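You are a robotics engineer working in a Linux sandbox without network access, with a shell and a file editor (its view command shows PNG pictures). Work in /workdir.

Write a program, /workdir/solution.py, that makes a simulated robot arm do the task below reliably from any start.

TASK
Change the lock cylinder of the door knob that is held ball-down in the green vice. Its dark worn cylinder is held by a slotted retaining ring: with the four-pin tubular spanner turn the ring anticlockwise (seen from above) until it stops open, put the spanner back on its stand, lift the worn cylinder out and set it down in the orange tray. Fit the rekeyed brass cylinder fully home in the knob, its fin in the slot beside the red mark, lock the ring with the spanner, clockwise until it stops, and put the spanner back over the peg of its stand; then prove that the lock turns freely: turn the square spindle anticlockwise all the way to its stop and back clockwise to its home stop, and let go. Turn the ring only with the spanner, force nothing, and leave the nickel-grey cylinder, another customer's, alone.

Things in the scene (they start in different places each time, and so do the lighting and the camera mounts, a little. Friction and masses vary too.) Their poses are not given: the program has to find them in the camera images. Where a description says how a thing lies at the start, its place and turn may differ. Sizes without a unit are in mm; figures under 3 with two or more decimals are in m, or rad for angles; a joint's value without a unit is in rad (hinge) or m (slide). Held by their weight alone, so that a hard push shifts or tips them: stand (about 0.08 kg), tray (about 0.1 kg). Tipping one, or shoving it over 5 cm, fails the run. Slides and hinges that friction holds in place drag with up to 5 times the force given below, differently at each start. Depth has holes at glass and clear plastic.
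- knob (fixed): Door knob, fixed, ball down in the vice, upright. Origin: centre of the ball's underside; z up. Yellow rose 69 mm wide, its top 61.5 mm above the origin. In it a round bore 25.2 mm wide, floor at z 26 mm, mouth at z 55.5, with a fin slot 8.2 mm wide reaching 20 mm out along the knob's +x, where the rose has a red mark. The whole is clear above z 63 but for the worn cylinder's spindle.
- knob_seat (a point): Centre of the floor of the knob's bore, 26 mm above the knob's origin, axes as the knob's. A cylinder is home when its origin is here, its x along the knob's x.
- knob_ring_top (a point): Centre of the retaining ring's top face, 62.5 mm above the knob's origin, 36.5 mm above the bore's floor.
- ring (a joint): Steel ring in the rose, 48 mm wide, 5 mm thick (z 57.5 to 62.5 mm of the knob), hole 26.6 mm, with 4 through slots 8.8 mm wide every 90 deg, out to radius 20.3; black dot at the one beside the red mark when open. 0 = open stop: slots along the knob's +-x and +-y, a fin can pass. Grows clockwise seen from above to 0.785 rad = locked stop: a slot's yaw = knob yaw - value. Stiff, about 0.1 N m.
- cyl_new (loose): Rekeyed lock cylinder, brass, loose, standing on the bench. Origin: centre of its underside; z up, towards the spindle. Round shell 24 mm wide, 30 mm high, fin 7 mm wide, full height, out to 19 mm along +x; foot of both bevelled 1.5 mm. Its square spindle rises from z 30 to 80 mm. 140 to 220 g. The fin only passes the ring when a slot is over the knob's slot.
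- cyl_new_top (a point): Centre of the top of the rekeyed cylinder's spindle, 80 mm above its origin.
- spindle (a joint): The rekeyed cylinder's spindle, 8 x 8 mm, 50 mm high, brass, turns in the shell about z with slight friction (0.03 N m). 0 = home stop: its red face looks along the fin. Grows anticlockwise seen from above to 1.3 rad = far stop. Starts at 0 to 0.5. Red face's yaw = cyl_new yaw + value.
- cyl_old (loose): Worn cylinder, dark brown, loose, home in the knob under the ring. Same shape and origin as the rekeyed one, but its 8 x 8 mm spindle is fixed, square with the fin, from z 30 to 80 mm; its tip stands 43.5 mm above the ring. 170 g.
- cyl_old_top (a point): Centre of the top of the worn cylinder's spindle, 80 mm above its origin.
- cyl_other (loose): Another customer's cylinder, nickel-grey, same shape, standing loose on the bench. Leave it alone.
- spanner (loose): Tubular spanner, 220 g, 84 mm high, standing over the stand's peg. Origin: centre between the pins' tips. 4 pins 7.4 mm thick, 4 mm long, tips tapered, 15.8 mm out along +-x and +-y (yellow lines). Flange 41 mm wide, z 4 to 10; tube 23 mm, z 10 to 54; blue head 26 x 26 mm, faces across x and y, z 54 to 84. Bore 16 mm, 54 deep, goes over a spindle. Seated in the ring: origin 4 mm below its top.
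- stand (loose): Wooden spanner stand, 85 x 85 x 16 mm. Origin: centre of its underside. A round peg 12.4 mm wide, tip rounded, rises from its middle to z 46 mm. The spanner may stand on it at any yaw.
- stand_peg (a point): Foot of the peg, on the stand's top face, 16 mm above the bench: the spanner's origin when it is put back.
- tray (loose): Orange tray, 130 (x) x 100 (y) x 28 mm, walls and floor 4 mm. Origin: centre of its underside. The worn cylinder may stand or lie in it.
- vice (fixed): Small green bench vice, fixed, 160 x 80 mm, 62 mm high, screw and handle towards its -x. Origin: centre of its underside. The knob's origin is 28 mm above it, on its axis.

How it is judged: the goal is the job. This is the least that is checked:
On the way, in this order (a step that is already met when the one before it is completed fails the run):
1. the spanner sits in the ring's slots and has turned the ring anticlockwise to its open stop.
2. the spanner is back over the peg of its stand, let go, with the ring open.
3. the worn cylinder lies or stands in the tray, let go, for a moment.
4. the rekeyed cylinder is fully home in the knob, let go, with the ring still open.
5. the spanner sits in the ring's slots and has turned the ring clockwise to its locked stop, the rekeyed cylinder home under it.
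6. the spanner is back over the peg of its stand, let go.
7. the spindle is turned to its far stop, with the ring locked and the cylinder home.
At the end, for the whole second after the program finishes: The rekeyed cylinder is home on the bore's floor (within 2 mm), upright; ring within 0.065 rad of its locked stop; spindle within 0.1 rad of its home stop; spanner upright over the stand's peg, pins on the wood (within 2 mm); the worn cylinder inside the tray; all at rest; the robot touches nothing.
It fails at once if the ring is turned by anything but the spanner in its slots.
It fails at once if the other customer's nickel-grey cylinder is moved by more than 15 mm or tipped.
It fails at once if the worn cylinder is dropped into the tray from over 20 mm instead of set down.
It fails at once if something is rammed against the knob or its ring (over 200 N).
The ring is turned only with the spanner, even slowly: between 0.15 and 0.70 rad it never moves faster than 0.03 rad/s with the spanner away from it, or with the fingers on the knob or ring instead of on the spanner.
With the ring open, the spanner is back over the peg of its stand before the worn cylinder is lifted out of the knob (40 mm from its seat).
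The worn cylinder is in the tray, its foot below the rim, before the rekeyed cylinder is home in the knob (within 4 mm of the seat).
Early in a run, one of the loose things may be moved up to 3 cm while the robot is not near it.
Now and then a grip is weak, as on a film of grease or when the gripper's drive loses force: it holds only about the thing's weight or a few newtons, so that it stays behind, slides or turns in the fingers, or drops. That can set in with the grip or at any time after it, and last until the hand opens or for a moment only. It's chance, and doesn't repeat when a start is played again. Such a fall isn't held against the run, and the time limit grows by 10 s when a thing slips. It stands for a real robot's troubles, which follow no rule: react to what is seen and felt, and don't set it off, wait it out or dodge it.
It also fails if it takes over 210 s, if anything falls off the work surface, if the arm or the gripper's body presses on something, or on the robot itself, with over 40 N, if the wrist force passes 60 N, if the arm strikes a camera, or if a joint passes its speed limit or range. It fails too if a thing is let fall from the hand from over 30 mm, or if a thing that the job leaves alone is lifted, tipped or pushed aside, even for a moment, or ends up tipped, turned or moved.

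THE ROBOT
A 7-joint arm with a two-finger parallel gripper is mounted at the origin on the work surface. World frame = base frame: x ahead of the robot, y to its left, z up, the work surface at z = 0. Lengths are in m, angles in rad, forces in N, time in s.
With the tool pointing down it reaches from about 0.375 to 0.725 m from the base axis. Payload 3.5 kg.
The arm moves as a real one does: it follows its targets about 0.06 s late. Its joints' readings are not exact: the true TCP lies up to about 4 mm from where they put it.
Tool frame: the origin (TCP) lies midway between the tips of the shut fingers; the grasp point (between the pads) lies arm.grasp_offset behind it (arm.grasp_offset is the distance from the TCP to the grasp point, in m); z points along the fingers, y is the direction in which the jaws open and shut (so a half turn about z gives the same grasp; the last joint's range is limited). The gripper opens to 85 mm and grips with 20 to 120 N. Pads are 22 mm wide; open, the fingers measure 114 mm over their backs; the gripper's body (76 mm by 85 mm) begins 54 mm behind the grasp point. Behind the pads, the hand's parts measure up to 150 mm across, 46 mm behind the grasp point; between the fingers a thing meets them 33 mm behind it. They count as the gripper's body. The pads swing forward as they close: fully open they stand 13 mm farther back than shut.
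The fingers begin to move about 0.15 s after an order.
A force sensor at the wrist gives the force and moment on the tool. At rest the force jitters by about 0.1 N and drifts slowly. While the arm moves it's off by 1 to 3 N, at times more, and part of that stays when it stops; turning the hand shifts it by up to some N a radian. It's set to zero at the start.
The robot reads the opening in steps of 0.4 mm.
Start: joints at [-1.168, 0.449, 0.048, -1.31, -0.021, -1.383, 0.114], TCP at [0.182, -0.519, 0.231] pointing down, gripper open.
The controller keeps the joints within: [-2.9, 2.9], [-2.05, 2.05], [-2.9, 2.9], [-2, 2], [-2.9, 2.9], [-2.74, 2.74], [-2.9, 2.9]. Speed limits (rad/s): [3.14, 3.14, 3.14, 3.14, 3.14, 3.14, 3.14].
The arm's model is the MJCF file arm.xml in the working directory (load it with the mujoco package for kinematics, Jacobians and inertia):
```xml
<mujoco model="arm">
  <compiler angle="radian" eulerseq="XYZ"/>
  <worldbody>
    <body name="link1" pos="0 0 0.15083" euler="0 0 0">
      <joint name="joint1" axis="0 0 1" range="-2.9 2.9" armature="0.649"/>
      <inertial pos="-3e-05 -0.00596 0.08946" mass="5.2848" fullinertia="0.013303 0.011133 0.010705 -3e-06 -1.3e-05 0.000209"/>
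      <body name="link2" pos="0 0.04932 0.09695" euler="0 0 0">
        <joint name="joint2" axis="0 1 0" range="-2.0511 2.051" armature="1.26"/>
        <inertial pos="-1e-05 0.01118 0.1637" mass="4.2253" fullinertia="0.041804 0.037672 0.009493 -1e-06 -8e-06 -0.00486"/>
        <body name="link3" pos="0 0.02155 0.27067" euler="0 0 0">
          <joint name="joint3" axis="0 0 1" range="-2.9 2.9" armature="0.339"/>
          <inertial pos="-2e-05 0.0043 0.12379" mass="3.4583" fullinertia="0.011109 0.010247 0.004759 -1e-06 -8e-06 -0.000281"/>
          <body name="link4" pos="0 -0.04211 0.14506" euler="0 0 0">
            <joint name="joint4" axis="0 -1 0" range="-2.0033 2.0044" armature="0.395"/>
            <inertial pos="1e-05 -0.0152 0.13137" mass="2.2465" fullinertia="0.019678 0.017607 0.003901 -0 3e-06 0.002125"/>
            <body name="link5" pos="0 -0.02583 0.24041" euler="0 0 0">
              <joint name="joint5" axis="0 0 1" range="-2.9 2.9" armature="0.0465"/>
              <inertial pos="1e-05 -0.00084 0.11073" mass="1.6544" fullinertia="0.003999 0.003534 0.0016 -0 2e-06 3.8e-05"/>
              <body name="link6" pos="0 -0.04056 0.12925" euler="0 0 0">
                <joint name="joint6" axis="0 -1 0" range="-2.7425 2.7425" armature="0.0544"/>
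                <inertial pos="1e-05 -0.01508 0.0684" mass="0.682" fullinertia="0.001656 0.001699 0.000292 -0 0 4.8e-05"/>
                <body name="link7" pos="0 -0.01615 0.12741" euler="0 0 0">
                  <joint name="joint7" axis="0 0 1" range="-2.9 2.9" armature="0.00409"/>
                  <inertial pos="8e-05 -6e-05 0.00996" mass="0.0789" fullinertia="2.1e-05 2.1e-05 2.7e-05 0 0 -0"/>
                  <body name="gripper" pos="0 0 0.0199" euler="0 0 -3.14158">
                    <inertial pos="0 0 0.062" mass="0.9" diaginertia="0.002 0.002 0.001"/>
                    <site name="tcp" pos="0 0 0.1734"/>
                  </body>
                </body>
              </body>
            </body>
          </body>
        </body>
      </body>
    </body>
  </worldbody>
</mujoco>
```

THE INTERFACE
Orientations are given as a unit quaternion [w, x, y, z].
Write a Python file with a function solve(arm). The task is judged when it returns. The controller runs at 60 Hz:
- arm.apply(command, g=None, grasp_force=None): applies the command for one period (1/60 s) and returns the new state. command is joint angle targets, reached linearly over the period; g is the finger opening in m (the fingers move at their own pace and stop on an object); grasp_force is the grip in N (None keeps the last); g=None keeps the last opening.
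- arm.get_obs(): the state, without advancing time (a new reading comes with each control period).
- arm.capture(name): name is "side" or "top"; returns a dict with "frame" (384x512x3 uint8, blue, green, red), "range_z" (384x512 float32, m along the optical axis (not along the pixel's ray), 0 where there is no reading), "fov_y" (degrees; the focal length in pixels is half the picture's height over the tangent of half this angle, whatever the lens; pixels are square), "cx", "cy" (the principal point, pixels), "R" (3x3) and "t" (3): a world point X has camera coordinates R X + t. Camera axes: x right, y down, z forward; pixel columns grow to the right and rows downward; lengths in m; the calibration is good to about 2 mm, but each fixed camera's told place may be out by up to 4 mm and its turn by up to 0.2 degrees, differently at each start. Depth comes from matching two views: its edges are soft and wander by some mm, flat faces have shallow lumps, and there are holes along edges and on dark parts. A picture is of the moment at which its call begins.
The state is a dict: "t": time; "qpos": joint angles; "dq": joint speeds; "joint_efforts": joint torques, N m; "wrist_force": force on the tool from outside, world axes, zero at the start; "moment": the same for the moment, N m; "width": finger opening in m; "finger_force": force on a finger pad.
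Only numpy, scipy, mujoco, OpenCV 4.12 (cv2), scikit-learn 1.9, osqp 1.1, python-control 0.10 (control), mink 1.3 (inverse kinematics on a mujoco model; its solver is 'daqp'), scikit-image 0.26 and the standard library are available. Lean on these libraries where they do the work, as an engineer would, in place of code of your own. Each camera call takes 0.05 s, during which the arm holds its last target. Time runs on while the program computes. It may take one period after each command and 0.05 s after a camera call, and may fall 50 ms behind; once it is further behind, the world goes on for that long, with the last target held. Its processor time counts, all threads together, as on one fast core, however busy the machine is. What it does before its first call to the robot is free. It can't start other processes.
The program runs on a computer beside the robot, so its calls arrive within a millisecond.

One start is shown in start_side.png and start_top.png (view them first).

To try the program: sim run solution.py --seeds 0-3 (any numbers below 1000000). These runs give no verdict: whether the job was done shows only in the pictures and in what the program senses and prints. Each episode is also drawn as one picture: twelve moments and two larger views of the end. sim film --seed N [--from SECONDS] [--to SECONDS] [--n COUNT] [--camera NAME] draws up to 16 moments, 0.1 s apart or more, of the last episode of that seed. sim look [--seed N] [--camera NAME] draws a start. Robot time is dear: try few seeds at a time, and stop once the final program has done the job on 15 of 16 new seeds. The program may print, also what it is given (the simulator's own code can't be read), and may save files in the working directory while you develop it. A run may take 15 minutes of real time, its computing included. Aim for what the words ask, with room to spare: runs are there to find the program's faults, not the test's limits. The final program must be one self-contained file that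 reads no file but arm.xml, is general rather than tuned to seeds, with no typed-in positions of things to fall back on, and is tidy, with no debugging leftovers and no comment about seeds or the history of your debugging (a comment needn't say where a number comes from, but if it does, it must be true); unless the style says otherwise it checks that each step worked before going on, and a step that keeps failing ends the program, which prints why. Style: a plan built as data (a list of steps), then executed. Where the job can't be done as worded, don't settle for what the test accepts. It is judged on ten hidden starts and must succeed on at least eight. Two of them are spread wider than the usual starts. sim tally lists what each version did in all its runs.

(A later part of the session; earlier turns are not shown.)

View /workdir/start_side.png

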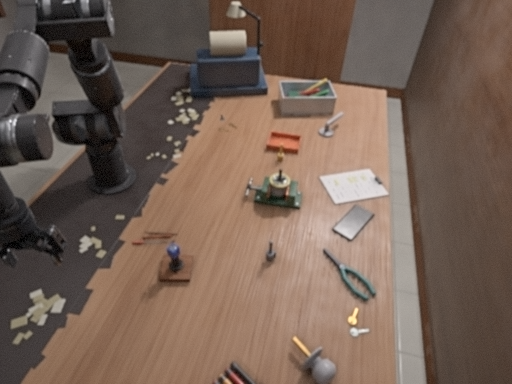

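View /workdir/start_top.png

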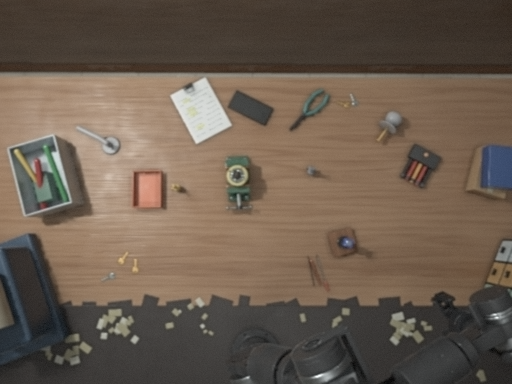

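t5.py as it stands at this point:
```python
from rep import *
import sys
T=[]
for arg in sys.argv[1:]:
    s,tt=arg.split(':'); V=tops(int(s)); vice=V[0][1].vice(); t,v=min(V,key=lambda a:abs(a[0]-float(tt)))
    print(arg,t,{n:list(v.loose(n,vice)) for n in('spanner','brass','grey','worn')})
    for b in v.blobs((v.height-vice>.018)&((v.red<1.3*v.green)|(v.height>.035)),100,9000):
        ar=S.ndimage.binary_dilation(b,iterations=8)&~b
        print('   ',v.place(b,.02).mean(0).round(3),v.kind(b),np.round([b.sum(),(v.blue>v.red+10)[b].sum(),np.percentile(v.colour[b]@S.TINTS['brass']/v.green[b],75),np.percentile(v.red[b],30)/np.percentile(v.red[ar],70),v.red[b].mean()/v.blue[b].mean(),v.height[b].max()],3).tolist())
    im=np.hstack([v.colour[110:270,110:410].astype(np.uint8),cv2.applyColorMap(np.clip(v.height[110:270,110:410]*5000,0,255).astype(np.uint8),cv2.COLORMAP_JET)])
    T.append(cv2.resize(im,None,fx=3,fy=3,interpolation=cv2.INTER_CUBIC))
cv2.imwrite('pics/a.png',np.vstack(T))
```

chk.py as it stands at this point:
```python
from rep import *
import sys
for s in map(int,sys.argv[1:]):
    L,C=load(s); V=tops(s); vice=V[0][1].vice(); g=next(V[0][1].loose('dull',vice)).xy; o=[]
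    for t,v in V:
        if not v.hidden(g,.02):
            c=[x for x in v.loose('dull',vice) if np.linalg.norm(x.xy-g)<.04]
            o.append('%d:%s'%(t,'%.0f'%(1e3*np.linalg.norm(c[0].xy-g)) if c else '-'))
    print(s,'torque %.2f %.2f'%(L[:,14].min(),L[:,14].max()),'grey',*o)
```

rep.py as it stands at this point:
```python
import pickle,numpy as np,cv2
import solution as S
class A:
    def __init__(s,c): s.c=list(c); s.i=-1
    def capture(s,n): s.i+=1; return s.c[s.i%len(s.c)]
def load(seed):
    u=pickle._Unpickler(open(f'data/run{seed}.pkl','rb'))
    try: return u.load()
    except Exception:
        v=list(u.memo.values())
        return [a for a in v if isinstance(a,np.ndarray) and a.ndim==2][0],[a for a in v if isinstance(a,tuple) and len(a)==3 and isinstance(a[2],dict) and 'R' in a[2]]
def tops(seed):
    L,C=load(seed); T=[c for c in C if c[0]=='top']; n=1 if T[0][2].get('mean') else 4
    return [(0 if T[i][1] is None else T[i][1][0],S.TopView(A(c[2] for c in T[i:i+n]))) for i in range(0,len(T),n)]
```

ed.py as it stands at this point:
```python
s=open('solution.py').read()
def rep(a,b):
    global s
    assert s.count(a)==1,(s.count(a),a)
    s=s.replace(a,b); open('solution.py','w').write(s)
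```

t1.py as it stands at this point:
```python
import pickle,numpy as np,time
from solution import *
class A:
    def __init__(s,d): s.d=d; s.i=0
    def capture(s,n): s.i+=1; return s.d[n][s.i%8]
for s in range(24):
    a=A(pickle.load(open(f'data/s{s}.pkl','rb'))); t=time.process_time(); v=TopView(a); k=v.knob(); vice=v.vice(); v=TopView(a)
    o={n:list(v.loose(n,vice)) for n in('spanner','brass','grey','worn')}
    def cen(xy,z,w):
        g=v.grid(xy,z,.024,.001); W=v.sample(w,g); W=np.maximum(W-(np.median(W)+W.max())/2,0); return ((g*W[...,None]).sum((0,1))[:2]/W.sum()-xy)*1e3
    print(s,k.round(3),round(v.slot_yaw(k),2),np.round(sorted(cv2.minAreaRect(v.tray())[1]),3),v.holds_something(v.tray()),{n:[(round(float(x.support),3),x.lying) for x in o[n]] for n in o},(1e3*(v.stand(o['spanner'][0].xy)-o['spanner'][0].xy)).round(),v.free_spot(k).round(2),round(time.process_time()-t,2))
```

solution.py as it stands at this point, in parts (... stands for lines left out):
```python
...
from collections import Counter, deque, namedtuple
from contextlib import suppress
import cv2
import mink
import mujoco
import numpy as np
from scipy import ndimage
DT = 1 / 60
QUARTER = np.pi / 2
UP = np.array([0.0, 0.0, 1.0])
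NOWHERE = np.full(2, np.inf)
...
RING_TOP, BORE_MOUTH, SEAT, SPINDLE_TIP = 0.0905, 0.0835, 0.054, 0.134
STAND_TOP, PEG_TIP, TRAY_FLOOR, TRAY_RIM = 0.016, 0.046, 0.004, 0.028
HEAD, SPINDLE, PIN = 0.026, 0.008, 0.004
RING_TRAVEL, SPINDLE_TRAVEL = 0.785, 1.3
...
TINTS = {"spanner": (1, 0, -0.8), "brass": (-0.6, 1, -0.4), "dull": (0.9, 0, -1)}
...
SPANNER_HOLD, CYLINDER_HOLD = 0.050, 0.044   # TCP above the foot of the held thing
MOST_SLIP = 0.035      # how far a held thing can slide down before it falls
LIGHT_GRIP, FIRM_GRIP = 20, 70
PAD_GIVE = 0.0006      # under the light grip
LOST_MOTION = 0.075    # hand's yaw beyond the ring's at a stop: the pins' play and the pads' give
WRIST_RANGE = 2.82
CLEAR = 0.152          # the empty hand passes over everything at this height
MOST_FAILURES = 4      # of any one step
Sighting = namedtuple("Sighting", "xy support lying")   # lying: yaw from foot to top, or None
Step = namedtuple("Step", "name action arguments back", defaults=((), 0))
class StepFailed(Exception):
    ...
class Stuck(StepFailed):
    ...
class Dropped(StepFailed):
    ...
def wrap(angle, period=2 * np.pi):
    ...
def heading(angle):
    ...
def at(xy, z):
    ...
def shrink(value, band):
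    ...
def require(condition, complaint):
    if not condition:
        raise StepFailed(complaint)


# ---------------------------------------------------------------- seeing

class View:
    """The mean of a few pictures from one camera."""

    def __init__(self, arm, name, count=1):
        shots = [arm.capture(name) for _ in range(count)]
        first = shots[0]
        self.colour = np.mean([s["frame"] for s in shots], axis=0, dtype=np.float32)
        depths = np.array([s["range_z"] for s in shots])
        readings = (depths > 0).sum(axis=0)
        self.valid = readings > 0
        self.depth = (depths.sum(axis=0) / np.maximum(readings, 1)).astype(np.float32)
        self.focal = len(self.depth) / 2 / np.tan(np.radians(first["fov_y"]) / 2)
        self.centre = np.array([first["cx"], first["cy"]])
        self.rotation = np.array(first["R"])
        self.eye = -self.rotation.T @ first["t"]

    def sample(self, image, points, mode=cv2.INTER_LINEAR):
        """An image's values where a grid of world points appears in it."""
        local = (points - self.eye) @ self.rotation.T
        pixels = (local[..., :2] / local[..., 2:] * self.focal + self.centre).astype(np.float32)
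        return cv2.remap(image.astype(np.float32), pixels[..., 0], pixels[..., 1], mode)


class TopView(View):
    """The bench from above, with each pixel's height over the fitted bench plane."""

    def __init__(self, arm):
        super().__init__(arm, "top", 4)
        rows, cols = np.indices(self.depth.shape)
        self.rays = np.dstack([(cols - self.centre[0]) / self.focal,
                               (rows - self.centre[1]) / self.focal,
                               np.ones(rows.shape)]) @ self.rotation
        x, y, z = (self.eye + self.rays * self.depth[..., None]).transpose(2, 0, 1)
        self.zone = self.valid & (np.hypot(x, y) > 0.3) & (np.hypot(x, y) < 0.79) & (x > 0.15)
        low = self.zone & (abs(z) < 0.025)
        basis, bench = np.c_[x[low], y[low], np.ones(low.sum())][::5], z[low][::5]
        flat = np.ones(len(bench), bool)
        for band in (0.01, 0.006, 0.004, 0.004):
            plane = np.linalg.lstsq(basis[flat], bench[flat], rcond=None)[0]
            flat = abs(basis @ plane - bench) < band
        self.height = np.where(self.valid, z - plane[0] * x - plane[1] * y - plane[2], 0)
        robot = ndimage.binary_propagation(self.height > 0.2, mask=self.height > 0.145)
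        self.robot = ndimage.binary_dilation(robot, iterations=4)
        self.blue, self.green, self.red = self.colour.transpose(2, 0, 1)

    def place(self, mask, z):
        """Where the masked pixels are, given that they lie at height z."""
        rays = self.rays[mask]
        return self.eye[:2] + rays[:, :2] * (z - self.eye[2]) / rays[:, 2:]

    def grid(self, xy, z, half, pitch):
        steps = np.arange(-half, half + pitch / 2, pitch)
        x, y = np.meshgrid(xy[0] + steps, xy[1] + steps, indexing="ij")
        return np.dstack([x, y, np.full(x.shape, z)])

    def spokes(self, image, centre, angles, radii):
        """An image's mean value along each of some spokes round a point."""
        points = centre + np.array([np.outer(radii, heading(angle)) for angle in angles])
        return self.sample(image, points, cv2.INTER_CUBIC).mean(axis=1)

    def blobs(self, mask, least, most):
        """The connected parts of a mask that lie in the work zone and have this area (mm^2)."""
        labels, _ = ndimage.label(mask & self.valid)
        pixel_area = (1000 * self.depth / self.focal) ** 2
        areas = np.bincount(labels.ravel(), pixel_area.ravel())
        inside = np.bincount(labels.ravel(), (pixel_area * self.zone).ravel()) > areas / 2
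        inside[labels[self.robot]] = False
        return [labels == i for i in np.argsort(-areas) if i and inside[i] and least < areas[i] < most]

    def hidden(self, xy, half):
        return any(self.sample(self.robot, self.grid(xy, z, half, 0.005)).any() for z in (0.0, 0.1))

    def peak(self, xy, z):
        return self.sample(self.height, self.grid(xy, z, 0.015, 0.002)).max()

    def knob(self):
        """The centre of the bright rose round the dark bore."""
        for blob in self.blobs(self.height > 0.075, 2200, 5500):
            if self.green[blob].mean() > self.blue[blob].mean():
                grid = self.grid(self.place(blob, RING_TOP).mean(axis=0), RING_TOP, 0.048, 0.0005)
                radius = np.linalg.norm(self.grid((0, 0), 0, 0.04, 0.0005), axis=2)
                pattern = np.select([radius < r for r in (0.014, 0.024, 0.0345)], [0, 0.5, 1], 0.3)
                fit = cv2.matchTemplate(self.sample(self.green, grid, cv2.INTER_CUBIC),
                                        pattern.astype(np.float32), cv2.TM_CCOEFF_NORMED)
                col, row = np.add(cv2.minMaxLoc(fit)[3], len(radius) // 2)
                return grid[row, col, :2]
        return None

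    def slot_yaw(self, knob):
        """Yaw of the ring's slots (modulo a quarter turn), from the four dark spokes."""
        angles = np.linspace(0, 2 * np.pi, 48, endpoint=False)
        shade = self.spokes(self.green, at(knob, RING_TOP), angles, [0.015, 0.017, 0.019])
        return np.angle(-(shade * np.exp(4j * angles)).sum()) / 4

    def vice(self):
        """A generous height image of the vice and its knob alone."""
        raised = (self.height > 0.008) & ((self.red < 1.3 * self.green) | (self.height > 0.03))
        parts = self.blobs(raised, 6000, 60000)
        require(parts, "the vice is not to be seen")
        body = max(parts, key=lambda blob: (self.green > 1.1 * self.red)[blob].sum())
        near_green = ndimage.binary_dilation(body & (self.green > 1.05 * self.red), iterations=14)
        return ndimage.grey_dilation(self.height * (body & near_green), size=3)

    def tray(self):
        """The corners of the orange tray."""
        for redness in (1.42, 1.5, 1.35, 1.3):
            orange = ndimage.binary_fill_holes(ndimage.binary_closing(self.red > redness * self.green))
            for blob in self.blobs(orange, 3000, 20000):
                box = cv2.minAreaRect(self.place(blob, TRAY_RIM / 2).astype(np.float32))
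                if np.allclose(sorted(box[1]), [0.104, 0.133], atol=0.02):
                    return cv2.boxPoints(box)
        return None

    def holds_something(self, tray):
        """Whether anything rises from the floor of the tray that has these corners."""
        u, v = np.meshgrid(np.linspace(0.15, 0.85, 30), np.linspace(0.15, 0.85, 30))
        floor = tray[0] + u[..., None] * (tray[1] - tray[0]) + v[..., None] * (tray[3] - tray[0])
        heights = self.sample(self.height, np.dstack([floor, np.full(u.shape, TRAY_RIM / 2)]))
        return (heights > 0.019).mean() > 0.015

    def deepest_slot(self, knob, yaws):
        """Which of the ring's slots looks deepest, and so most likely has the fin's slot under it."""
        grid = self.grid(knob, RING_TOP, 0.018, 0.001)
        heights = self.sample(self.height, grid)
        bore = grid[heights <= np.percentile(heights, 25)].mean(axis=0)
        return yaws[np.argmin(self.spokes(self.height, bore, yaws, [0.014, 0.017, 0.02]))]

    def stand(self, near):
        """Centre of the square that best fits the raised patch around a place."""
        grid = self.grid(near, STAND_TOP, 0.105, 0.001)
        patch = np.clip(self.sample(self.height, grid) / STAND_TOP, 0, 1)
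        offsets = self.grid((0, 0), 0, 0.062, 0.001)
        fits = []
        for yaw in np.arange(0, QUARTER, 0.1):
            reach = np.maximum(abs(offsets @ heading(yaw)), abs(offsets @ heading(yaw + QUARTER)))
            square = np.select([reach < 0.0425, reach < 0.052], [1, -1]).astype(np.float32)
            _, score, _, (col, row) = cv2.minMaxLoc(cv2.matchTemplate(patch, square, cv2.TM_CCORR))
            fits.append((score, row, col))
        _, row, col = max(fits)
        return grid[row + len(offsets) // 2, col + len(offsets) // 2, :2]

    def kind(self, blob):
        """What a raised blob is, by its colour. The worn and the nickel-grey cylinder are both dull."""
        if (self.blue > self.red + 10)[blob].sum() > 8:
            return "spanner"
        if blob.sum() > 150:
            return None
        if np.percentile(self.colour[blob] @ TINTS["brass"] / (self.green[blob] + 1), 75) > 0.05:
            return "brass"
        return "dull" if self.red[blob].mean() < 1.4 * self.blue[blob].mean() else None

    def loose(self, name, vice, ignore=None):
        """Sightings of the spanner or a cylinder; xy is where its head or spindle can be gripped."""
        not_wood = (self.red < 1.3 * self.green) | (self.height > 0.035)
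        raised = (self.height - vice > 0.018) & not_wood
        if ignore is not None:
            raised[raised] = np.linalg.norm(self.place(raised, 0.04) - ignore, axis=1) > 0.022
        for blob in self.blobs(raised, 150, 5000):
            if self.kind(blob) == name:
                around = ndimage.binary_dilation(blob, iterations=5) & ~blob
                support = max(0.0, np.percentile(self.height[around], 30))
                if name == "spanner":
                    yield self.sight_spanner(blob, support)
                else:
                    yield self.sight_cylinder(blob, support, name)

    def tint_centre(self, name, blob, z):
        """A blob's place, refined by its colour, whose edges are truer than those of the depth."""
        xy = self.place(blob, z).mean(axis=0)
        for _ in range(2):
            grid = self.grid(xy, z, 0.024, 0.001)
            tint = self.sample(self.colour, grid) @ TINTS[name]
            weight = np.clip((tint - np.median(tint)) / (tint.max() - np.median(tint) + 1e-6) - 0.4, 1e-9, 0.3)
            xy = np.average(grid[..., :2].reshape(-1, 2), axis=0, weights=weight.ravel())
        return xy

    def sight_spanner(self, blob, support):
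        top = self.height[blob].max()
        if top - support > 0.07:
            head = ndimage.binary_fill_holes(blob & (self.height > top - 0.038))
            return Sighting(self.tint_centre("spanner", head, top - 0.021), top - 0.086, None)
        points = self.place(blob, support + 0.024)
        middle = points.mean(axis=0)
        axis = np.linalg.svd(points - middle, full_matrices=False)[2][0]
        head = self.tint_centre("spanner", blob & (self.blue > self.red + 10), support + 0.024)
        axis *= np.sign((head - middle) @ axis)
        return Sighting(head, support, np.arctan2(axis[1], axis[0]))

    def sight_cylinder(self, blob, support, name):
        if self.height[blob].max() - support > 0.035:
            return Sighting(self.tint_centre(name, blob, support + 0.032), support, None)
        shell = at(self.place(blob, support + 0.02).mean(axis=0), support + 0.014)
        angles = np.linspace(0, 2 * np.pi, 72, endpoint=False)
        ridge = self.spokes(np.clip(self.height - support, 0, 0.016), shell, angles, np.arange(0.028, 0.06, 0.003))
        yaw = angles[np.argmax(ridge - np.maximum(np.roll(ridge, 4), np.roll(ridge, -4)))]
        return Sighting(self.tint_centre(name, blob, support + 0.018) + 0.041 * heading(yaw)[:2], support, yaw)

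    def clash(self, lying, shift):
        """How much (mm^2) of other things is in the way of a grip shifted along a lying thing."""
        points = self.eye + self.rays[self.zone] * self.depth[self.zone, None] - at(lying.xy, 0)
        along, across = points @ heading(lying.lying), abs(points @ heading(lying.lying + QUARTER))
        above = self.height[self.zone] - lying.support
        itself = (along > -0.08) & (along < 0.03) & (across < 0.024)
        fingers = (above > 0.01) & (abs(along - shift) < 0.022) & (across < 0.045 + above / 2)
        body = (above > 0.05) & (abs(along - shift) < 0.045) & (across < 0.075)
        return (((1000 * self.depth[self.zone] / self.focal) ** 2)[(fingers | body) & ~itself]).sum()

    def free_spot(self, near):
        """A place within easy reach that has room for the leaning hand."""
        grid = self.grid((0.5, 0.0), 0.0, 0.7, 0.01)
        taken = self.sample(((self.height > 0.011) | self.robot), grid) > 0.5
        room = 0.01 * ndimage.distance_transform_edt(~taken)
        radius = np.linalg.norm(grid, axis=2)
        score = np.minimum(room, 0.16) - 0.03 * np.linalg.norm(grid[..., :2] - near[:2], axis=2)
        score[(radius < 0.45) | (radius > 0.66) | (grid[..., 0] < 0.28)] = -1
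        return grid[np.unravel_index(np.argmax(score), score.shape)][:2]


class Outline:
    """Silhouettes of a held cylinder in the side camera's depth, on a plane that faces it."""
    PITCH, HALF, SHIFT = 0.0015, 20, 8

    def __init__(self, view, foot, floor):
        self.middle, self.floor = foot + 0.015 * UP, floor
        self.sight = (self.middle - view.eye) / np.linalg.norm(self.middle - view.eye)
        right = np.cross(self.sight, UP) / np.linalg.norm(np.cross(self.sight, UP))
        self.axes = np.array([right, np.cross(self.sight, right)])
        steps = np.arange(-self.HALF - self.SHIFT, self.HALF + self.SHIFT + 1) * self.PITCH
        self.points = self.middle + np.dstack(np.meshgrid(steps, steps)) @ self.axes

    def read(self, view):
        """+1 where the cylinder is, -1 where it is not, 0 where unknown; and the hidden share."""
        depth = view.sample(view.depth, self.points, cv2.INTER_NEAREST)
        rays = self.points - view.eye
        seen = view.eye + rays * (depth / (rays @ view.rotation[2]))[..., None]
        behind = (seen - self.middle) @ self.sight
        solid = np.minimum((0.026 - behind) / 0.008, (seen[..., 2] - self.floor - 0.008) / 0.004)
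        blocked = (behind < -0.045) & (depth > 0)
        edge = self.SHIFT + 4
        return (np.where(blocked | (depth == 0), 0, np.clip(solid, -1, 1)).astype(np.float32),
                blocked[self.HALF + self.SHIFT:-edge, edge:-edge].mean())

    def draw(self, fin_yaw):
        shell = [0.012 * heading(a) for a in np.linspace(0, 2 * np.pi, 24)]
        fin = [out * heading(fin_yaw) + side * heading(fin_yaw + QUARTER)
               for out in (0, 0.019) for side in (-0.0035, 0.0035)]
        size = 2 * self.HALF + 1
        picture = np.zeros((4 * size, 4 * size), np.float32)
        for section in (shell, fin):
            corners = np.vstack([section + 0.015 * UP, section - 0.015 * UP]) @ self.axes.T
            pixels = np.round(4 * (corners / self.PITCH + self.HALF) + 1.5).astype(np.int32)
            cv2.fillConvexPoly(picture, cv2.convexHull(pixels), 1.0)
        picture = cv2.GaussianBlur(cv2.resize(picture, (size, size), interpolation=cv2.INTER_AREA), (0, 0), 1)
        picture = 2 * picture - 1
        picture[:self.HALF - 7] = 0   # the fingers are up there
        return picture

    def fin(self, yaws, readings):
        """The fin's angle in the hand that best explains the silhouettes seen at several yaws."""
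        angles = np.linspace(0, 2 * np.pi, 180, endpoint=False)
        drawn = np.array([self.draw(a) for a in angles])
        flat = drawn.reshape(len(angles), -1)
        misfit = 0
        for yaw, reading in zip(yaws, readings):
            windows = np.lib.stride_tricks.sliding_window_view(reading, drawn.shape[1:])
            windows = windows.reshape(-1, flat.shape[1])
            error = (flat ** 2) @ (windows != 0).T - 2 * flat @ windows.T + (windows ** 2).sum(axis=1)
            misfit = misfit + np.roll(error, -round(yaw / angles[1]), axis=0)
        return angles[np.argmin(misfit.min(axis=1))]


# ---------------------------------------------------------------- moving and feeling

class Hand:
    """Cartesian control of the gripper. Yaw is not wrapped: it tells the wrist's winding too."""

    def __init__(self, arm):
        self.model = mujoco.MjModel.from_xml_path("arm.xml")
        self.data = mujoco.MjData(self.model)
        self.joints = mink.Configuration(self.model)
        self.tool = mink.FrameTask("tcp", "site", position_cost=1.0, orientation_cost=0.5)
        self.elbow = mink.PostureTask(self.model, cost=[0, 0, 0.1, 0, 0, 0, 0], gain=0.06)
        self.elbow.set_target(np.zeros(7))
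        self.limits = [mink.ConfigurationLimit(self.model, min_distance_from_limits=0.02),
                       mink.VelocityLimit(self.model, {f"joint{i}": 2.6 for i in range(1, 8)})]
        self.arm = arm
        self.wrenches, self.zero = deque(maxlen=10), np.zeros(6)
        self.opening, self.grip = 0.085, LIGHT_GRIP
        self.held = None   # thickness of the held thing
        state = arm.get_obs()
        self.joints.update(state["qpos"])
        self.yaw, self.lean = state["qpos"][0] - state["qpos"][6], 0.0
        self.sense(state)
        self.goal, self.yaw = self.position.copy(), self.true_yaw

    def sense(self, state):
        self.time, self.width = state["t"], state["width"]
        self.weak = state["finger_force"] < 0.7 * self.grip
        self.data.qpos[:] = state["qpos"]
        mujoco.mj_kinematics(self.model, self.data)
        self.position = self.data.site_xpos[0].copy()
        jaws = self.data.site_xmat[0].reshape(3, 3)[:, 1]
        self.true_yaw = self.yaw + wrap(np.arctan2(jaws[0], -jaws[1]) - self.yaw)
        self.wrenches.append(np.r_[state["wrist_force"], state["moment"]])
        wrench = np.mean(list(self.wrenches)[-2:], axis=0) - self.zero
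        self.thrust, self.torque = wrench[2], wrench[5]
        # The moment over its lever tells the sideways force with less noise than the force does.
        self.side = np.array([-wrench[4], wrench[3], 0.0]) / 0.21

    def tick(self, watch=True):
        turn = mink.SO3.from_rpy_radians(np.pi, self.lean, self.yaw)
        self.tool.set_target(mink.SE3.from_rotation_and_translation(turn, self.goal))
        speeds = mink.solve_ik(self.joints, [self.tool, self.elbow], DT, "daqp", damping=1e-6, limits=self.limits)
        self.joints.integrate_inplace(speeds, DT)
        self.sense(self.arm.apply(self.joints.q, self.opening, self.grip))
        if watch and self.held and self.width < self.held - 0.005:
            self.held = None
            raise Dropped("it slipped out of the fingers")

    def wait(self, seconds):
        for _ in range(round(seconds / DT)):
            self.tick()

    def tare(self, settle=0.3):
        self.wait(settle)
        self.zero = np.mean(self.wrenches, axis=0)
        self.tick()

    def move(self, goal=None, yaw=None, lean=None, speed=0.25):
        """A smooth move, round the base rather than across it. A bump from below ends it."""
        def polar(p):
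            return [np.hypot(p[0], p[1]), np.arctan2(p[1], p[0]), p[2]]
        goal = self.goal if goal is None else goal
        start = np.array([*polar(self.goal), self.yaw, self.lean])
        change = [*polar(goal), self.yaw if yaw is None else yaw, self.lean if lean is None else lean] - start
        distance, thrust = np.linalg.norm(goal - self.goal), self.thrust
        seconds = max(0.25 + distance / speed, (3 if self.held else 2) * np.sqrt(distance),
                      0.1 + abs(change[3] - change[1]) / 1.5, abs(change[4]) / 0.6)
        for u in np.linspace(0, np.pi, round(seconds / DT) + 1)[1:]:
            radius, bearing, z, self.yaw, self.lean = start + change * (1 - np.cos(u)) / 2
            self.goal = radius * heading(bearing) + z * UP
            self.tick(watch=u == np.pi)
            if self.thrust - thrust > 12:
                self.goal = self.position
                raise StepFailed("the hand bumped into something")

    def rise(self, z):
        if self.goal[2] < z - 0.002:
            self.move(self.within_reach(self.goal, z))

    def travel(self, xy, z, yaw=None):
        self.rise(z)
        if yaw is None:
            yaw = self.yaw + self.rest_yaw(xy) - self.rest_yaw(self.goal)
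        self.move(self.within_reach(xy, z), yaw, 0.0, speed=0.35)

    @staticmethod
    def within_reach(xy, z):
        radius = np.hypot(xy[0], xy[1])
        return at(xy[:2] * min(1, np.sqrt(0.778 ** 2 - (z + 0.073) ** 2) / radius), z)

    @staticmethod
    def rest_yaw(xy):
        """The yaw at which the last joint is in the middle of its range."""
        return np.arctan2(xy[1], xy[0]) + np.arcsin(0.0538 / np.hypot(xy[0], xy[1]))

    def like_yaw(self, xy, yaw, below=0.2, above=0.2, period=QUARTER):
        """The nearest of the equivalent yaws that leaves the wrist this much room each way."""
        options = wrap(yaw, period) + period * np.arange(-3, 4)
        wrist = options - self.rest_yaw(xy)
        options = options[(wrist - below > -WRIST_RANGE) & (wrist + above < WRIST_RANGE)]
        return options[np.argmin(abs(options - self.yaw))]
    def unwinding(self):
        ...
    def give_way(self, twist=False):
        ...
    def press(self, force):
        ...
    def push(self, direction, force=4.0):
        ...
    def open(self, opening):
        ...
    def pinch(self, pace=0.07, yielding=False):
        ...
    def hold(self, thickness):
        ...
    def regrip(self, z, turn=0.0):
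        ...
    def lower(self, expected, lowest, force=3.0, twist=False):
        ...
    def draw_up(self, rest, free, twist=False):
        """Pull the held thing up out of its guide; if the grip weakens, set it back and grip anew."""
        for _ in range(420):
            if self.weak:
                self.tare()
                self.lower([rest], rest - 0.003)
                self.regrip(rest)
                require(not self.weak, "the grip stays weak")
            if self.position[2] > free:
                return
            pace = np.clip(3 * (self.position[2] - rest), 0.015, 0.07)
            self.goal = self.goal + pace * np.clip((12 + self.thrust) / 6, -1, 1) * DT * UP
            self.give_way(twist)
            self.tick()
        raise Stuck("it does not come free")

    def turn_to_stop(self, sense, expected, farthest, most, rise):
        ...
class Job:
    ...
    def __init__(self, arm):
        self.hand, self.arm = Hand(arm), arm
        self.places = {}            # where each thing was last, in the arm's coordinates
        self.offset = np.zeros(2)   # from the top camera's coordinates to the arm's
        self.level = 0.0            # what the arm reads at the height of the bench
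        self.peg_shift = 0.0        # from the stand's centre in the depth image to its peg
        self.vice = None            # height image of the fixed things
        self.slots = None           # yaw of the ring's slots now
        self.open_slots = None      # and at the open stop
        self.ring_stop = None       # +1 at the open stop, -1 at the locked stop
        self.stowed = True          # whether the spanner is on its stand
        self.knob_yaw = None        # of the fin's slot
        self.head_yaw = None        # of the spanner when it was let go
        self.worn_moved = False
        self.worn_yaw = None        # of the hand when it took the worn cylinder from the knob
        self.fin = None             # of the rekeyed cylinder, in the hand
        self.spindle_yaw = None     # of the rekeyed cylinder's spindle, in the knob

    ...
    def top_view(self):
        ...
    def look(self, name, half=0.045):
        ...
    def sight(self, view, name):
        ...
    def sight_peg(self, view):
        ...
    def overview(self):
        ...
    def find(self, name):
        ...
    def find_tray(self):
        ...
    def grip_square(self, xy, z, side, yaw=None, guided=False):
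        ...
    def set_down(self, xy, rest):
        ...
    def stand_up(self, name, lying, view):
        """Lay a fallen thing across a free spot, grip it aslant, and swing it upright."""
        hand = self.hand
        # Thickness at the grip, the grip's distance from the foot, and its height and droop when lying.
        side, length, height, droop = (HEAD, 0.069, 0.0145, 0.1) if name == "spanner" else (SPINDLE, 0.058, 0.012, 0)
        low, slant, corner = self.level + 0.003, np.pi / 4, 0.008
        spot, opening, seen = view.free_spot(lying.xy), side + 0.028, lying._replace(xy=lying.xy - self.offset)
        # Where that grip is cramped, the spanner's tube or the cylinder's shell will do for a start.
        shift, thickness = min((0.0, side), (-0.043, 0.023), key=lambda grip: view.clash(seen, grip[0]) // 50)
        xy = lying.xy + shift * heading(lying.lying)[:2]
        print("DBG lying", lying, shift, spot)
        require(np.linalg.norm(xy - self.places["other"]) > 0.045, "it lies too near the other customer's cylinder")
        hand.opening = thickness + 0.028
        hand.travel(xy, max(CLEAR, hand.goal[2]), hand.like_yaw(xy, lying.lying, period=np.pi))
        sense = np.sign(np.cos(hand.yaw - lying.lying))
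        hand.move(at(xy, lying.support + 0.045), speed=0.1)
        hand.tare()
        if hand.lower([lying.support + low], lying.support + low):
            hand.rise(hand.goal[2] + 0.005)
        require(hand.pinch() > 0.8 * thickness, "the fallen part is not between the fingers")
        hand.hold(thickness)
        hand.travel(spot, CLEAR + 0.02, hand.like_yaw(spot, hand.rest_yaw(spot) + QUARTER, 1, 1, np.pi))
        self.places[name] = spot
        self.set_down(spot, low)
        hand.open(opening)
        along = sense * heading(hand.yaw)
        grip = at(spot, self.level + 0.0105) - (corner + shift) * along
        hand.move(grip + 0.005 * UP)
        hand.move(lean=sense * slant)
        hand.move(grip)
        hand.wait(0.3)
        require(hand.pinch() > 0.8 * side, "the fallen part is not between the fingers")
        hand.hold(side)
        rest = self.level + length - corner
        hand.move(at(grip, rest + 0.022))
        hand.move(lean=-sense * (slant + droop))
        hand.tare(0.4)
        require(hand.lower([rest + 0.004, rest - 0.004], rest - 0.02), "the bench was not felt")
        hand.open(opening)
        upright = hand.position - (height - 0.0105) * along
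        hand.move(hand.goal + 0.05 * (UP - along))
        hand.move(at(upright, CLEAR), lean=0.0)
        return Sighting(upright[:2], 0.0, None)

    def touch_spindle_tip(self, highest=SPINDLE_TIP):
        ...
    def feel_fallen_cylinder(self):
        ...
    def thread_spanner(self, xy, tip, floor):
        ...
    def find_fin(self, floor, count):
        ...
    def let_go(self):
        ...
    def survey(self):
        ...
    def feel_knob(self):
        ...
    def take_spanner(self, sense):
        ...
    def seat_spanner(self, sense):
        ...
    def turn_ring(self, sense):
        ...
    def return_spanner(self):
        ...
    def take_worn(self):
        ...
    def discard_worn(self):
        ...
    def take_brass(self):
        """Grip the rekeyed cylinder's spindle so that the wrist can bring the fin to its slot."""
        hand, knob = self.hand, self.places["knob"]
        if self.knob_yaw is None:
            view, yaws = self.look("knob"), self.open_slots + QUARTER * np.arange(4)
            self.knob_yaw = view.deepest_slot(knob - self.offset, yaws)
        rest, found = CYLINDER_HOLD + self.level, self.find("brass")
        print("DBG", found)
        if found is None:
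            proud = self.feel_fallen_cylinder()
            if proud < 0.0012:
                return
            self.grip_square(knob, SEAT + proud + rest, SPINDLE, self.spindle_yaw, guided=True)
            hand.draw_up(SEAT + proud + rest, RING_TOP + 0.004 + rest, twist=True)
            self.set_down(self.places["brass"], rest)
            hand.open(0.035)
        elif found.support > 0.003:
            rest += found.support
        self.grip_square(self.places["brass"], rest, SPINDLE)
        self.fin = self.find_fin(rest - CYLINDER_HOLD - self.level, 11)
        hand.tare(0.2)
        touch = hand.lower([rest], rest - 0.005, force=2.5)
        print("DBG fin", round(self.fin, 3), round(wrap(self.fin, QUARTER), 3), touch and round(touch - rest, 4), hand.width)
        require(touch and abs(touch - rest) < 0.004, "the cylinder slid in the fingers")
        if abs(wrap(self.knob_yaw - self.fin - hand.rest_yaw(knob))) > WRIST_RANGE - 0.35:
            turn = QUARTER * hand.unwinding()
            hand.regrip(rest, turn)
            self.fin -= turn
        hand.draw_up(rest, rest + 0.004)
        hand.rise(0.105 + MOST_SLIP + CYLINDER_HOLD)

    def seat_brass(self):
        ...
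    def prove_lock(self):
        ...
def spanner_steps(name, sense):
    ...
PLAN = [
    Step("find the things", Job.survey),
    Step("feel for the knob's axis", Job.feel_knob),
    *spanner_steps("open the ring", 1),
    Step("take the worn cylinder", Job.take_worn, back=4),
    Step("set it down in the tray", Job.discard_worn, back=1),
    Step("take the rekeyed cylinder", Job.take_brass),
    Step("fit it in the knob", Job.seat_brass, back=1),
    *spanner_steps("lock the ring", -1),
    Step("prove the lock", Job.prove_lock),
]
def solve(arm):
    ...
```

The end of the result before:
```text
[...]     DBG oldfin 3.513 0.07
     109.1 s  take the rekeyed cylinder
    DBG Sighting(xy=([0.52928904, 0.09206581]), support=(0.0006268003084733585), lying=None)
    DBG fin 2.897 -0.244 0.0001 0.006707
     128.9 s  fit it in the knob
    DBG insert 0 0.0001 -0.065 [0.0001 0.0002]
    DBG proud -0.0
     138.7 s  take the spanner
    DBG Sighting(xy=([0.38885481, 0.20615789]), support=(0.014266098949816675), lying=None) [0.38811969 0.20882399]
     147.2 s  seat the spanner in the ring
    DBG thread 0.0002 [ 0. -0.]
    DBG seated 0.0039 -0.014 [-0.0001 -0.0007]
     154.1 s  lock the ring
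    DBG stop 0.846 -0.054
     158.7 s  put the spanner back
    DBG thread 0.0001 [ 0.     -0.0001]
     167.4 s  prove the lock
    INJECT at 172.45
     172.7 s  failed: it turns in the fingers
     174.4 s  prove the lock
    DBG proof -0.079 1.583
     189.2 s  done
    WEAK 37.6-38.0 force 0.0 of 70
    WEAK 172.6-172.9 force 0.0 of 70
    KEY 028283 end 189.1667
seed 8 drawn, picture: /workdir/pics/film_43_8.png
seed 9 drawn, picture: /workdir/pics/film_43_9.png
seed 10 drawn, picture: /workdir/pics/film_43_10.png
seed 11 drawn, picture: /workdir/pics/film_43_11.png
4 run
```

```bash
cd /workdir; python3 t5.py 9:106 | sed 's/np.float64//g;s/array//g'; python3 chk.py 8 9 10 11;  python3 - <<'E'
from rep import *
L,C=load(9); np.set_printoptions(suppress=True,precision=4); print(L[(L[:,0]>109)&(L[:,0]<111.6)][::10][:,[0,7,11,15,16]])
E
```

View /workdir/pics/a.png

```text
9:106 105.8333 {'spanner': [Sighting(xy=([ 0.42530303, -0.22469152]), support=(0.014796094094953083), lying=None)], 'brass': [Sighting(xy=([0.48065136, 0.16364807]), support=(0.003543572284360931), lying=(6.021385919380437))], 'grey': [], 'worn': []}
    [ 0.424 -0.234] spanner [190.0, 52.0, -0.036, 0.686, 1.066, 0.101]
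    [0.666 0.211] dull [45.0, 0.0, 0.011, 0.693, 1.141, 0.058]
    [0.437 0.171] brass [27.0, 0.0, 0.114, 0.987, 1.683, 0.025]
    [0.494 0.259] None [21.0, 0.0, -0.071, 0.403, 1.873, 0.058]
8 torque -0.64 0.63 grey 0:0 14:1 26:1 28:0 52:1 59:0 75:0 93:0 95:0 146:1 166:1 173:0
9 torque -0.84 0.07 grey 0:0 13:0 40:0 40:0 42:0 59:0 66:0 67:0 67:0 69:0 82:0 84:0 84:0 104:0 105:0 113:0 114:0 121:0 123:0 130:0 132:0
10 torque -0.41 0.40 grey 0:0 13:0 36:0 43:0 56:0 56:0 58:1 59:0 79:0 80:0 80:0 97:0 99:0 145:1 165:0 173:2
11 torque -0.75 0.75 grey 0:0 13:2 36:2 38:2 40:2 40:3 41:2 43:1 85:2 92:2 93:3 93:2 107:2 109:2 109:2 110:2 138:2 159:2 166:2 167:3
[[109.0167   0.0518   1.3786   0.0508   0.    ]
 [109.1833   0.0483   1.3311   0.0508   0.    ]
 [109.35     0.0483   1.3872   0.0508   0.    ]
 [109.5167   0.0477   0.4169   0.0508   0.    ]
 [109.6833   0.0412   0.2704   0.0508   0.    ]
 [109.85     0.0344  -0.3812   0.0508   0.    ]
 [110.0167   0.0278   0.0745   0.0508   0.    ]
 [110.1833   0.0245  17.3418   0.0512   8.3125]
 [110.35     0.0246  16.5587   0.0512   8.2878]
 [110.5167   0.0256  -0.2296   0.0508   0.    ]
 [110.6833   0.0279  -0.2291   0.0508   0.    ]
 [110.85     0.0288  -0.1935   0.042    0.    ]
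 [111.0167   0.0293  -0.403    0.0304   0.    ]
 [111.1833   0.0295  -0.4153   0.0187   0.    ]
 [111.35     0.0296  -0.0699   0.0071   0.    ]
 [111.5167   0.0296  -0.1759   0.       0.    ]]
```

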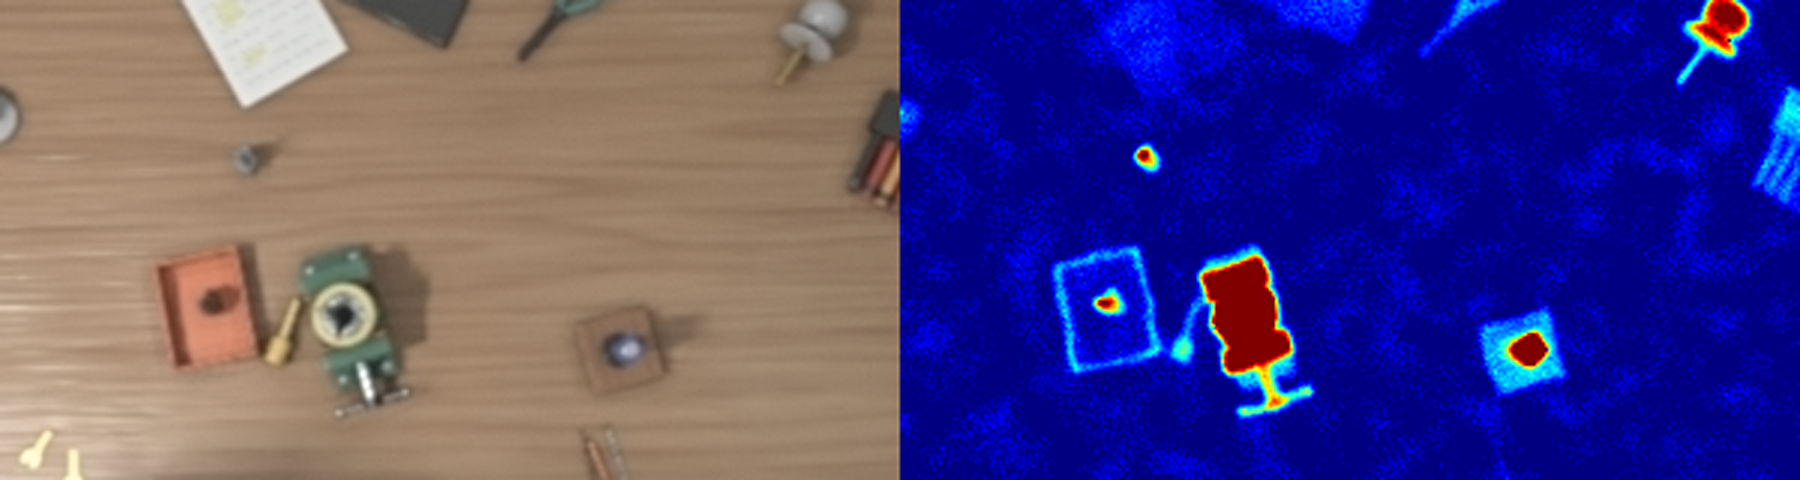

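```bash
cd /workdir; python3 - <<'E'
from ed import rep
rep('''        shift, thickness = min((0.0, side), (-0.043, 0.023), key=lambda grip: view.clash(seen, grip[0]) // 50)
''','''        grips = sorted([(0.0, side), (-0.043, 0.023)], key=lambda grip: view.clash(seen, grip[0]) // 50)
        shift, thickness = grips[self.misses % 2]
        hand.opening = thickness + (0.017 if self.misses else 0.026)
        self.misses += 1
''')
rep('''        hand.opening = thickness + 0.028
''','')
rep('''if hand.lower([lying.support + low], lying.support + low):''','''if hand.lower([lying.support + low, TRAY_RIM - 0.003], lying.support + low):''')
rep('''        hand.hold(thickness)
        hand.travel(spot''','''        hand.hold(thickness)
        self.misses = 0
        hand.travel(spot''')
rep('''        self.worn_moved = False
''','''        self.misses = 0             # failed tries at picking up a fallen thing
        self.worn_moved = False     # whether the worn cylinder may have left its seat
''')
rep('''        for _ in range(420):
            if self.weak:
                self.tare()
                self.lower([rest], rest - 0.003)
                self.regrip(rest)
                require(not self.weak, "the grip stays weak")
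''','''        regrips = 0
        for _ in range(420):
            while self.weak:
                require(regrips < 3, "the grip stays weak")
                print("          the grip is weak: gripping anew")
                if self.position[2] > rest + 0.002:
                    self.tare()
                    self.lower([rest], rest - 0.003)
                self.regrip(rest)
                regrips += 1
''')
rep('''        self.fin = self.find_fin(rest''','''        hand.draw_up(rest, rest + 0.003)
        self.fin = self.find_fin(rest''')
rep('''np.linspace(0.15, 0.85, 30), np.linspace(0.15, 0.85, 30))''','''np.linspace(0.05, 0.95, 50), np.linspace(0.05, 0.95, 50))''')
rep("return (heights > 0.019).mean() > 0.015",'return ndimage.minimum_filter(heights, 6, mode="constant").max() > 0.0185')
rep("Whether anything rises from the floor of the tray that has these corners.","Whether anything thicker than its walls rises in the tray that has these corners.")
E
cat > t6.py <<'E'
from rep import *
from solution import *
def val(v,tray):
    u,w=np.meshgrid(np.linspace(.05,.95,50),np.linspace(.05,.95,50)); f=tray[0]+u[...,None]*(tray[1]-tray[0])+w[...,None]*(tray[3]-tray[0])
    return round(1e3*ndimage.minimum_filter(v.sample(v.height,np.dstack([f,0*u+.014])),6,mode='constant').max())
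o=[]
for s in range(24):
    v=TopView(A(pickle.load(open(f'data/s{s}.pkl','rb'))['top'])); o.append(val(v,v.tray()))
print(o)
for s in (3,8,9,10,11): print([val(v,v.tray()) for t,v in tops(s) if v.tray() is not None])
v=[v for t,v in tops(9) if t>105][0]; print('lying on bench',val(v,np.array([[0,0],[.135,0],[.135,.108],[0,.108]])+[.325,.15]))
class B:
    q=np.array([-1.169,.451,.05,-1.31,-.0175,-1.383,.114])
    def get_obs(s): return dict(t=0,qpos=s.q,width=.08,wrist_force=np.zeros(3),moment=np.zeros(3),finger_force=0)
    def apply(s,q,g,f): s.q=q.copy(); return s.get_obs()
for q3 in(0,.4,-.4,.8,-.8,1.2,-1.2):
    a=B(); h=Hand(a); h.elbow.set_target(np.eye(7)[2]*q3); o=[]
    for r,z in((.42,.045),(.40,.045),(.38,.045),(.38,.1),(.76,.045)):
        h.move(np.array([r,0,z]),0.); h.wait(1); o.append('%.1f q3 %.2f q4 %.2f |'%(1e3*np.linalg.norm(h.position-h.goal),a.q[2],a.q[3]))
    print(q3,*o)
E
python3 t6.py
```

```text
[10, 12, 10, 12, 11, 10, 9, 10, 9, 8, 10, 12, 12, 8, 10, 12, 11, 10, 10, 12, 10, 9, 10, 12]
[12, 12, 13, 14, 12, 13, 13, 13, 13, 12, 15, 13, 27, 32, 32, 29, 30, 33]
[9, 9, 10, 10, 10, 9, 10, 10, 28, 32, 33, 33, 30, 31, 29, 32]
[8, 9, 9, 9, 32, 32, 32, 35, 34, 32]
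[10, 11, 10, 10, 10, 11, 10, 10, 10, 10, 28, 28, 28, 28, 29, 28, 26, 22]
[12, 12, 11, 12, 12, 12, 12, 12, 10, 13, 12, 11, 36, 36, 32, 34, 36, 36]
lying on bench 19
0 0.0 q3 0.00 q4 -1.98 | 1.4 q3 -0.19 q4 -1.98 | 2.9 q3 -0.40 q4 -1.98 | 1.8 q3 -0.21 q4 -1.98 | 0.0 q3 -0.00 q4 -0.43 |
0.4 2.5 q3 0.06 q4 -1.98 | 4.0 q3 -0.15 q4 -1.98 | 5.5 q3 -0.36 q4 -1.98 | 4.7 q3 -0.16 q4 -1.98 | 0.0 q3 0.40 q4 -0.57 |
-0.4 0.0 q3 -0.40 q4 -1.88 | 0.0 q3 -0.40 q4 -1.94 | 0.3 q3 -0.44 q4 -1.98 | 0.0 q3 -0.40 q4 -1.95 | 0.0 q3 -0.40 q4 -0.33 |
0.8 5.1 q3 0.11 q4 -1.98 | 6.6 q3 -0.10 q4 -1.98 | 8.1 q3 -0.31 q4 -1.98 | 7.7 q3 -0.10 q4 -1.98 | 0.0 q3 0.80 q4 -0.71 |
-0.8 0.0 q3 -0.80 q4 -1.78 | 0.0 q3 -0.80 q4 -1.84 | 0.0 q3 -0.80 q4 -1.90 | 0.0 q3 -0.80 q4 -1.86 | 0.0 q3 -0.80 q4 -0.26 |
1.2 7.8 q3 0.15 q4 -1.98 | 9.2 q3 -0.06 q4 -1.98 | 10.7 q3 -0.27 q4 -1.98 | 10.6 q3 -0.04 q4 -1.98 | 0.0 q3 1.20 q4 -0.82 |
-1.2 0.0 q3 -1.20 q4 -1.71 | 0.0 q3 -1.20 q4 -1.77 | 0.0 q3 -1.20 q4 -1.83 | 0.0 q3 -1.20 q4 -1.79 | 0.0 q3 -1.20 q4 -0.23 |
```

```bash
cd /workdir; python3 - <<'E'
from ed import rep
rep('''        self.elbow.set_target(np.zeros(7))
''','')
rep('''        speeds = mink''','''        self.elbow.set_target(self.swivel(self.goal) * np.eye(7)[2])
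        speeds = mink''')
rep('''    @staticmethod
    def rest_yaw(xy):''','''    @staticmethod
    def swivel(xy):
        """The third joint's angle. Near the base it keeps the elbow joint off its limit."""
        return -np.clip(10 * (0.428 - np.hypot(xy[0], xy[1])), 0, 0.7)

    def rest_yaw(self, xy):''')
E
cat > t7.py <<'E'
from solution import *
class B:
    q=np.array([-1.169,.451,.05,-1.31,-.0175,-1.383,.114])
    def get_obs(s): return dict(t=0,qpos=s.q,width=.08,wrist_force=np.zeros(3),moment=np.zeros(3),finger_force=0)
    def apply(s,q,g,f): s.v=max(getattr(s,'v',0),abs(q-s.q).max()*60); s.q=q.copy(); return s.get_obs()
a=B(); h=Hand(a)
for r,z in((.5,.1),(.42,.045),(.40,.045),(.40,.14),(.38,.045),(.38,.1),(.365,.066),(.76,.045)):
    p=np.array([r,0,z]); h.move(p,h.rest_yaw(p)); h.wait(.5); print(r,z,round(1e3*np.linalg.norm(h.position-h.goal),2),a.q.round(2),round(a.v,2))
E
python3 t7.py
```

```text
0.5 0.1 0.0 [ 0.11  0.46  0.   -1.68 -0.   -1.   -0.  ] 0.71
0.42 0.045 0.0 [ 0.19  0.41 -0.07 -1.96  0.04 -0.77 -0.04] 0.75
0.4 0.045 0.0 [ 0.35  0.43 -0.27 -1.97  0.16 -0.76 -0.15] 0.88
0.4 0.14 0.0 [ 0.37  0.26 -0.28 -1.87  0.08 -1.02 -0.08] 0.88
0.38 0.045 0.0 [ 0.52  0.47 -0.48 -1.98  0.3  -0.76 -0.27] 0.88
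0.38 0.1 0.0 [ 0.54  0.35 -0.48 -1.93  0.2  -0.91 -0.18] 0.88
0.365 0.066 0.0 [ 0.65  0.46 -0.62 -1.97  0.36 -0.82 -0.32] 0.88
0.76 0.045 0.0 [ 0.07  1.21 -0.   -0.43  0.   -1.5  -0.  ] 1.39
```

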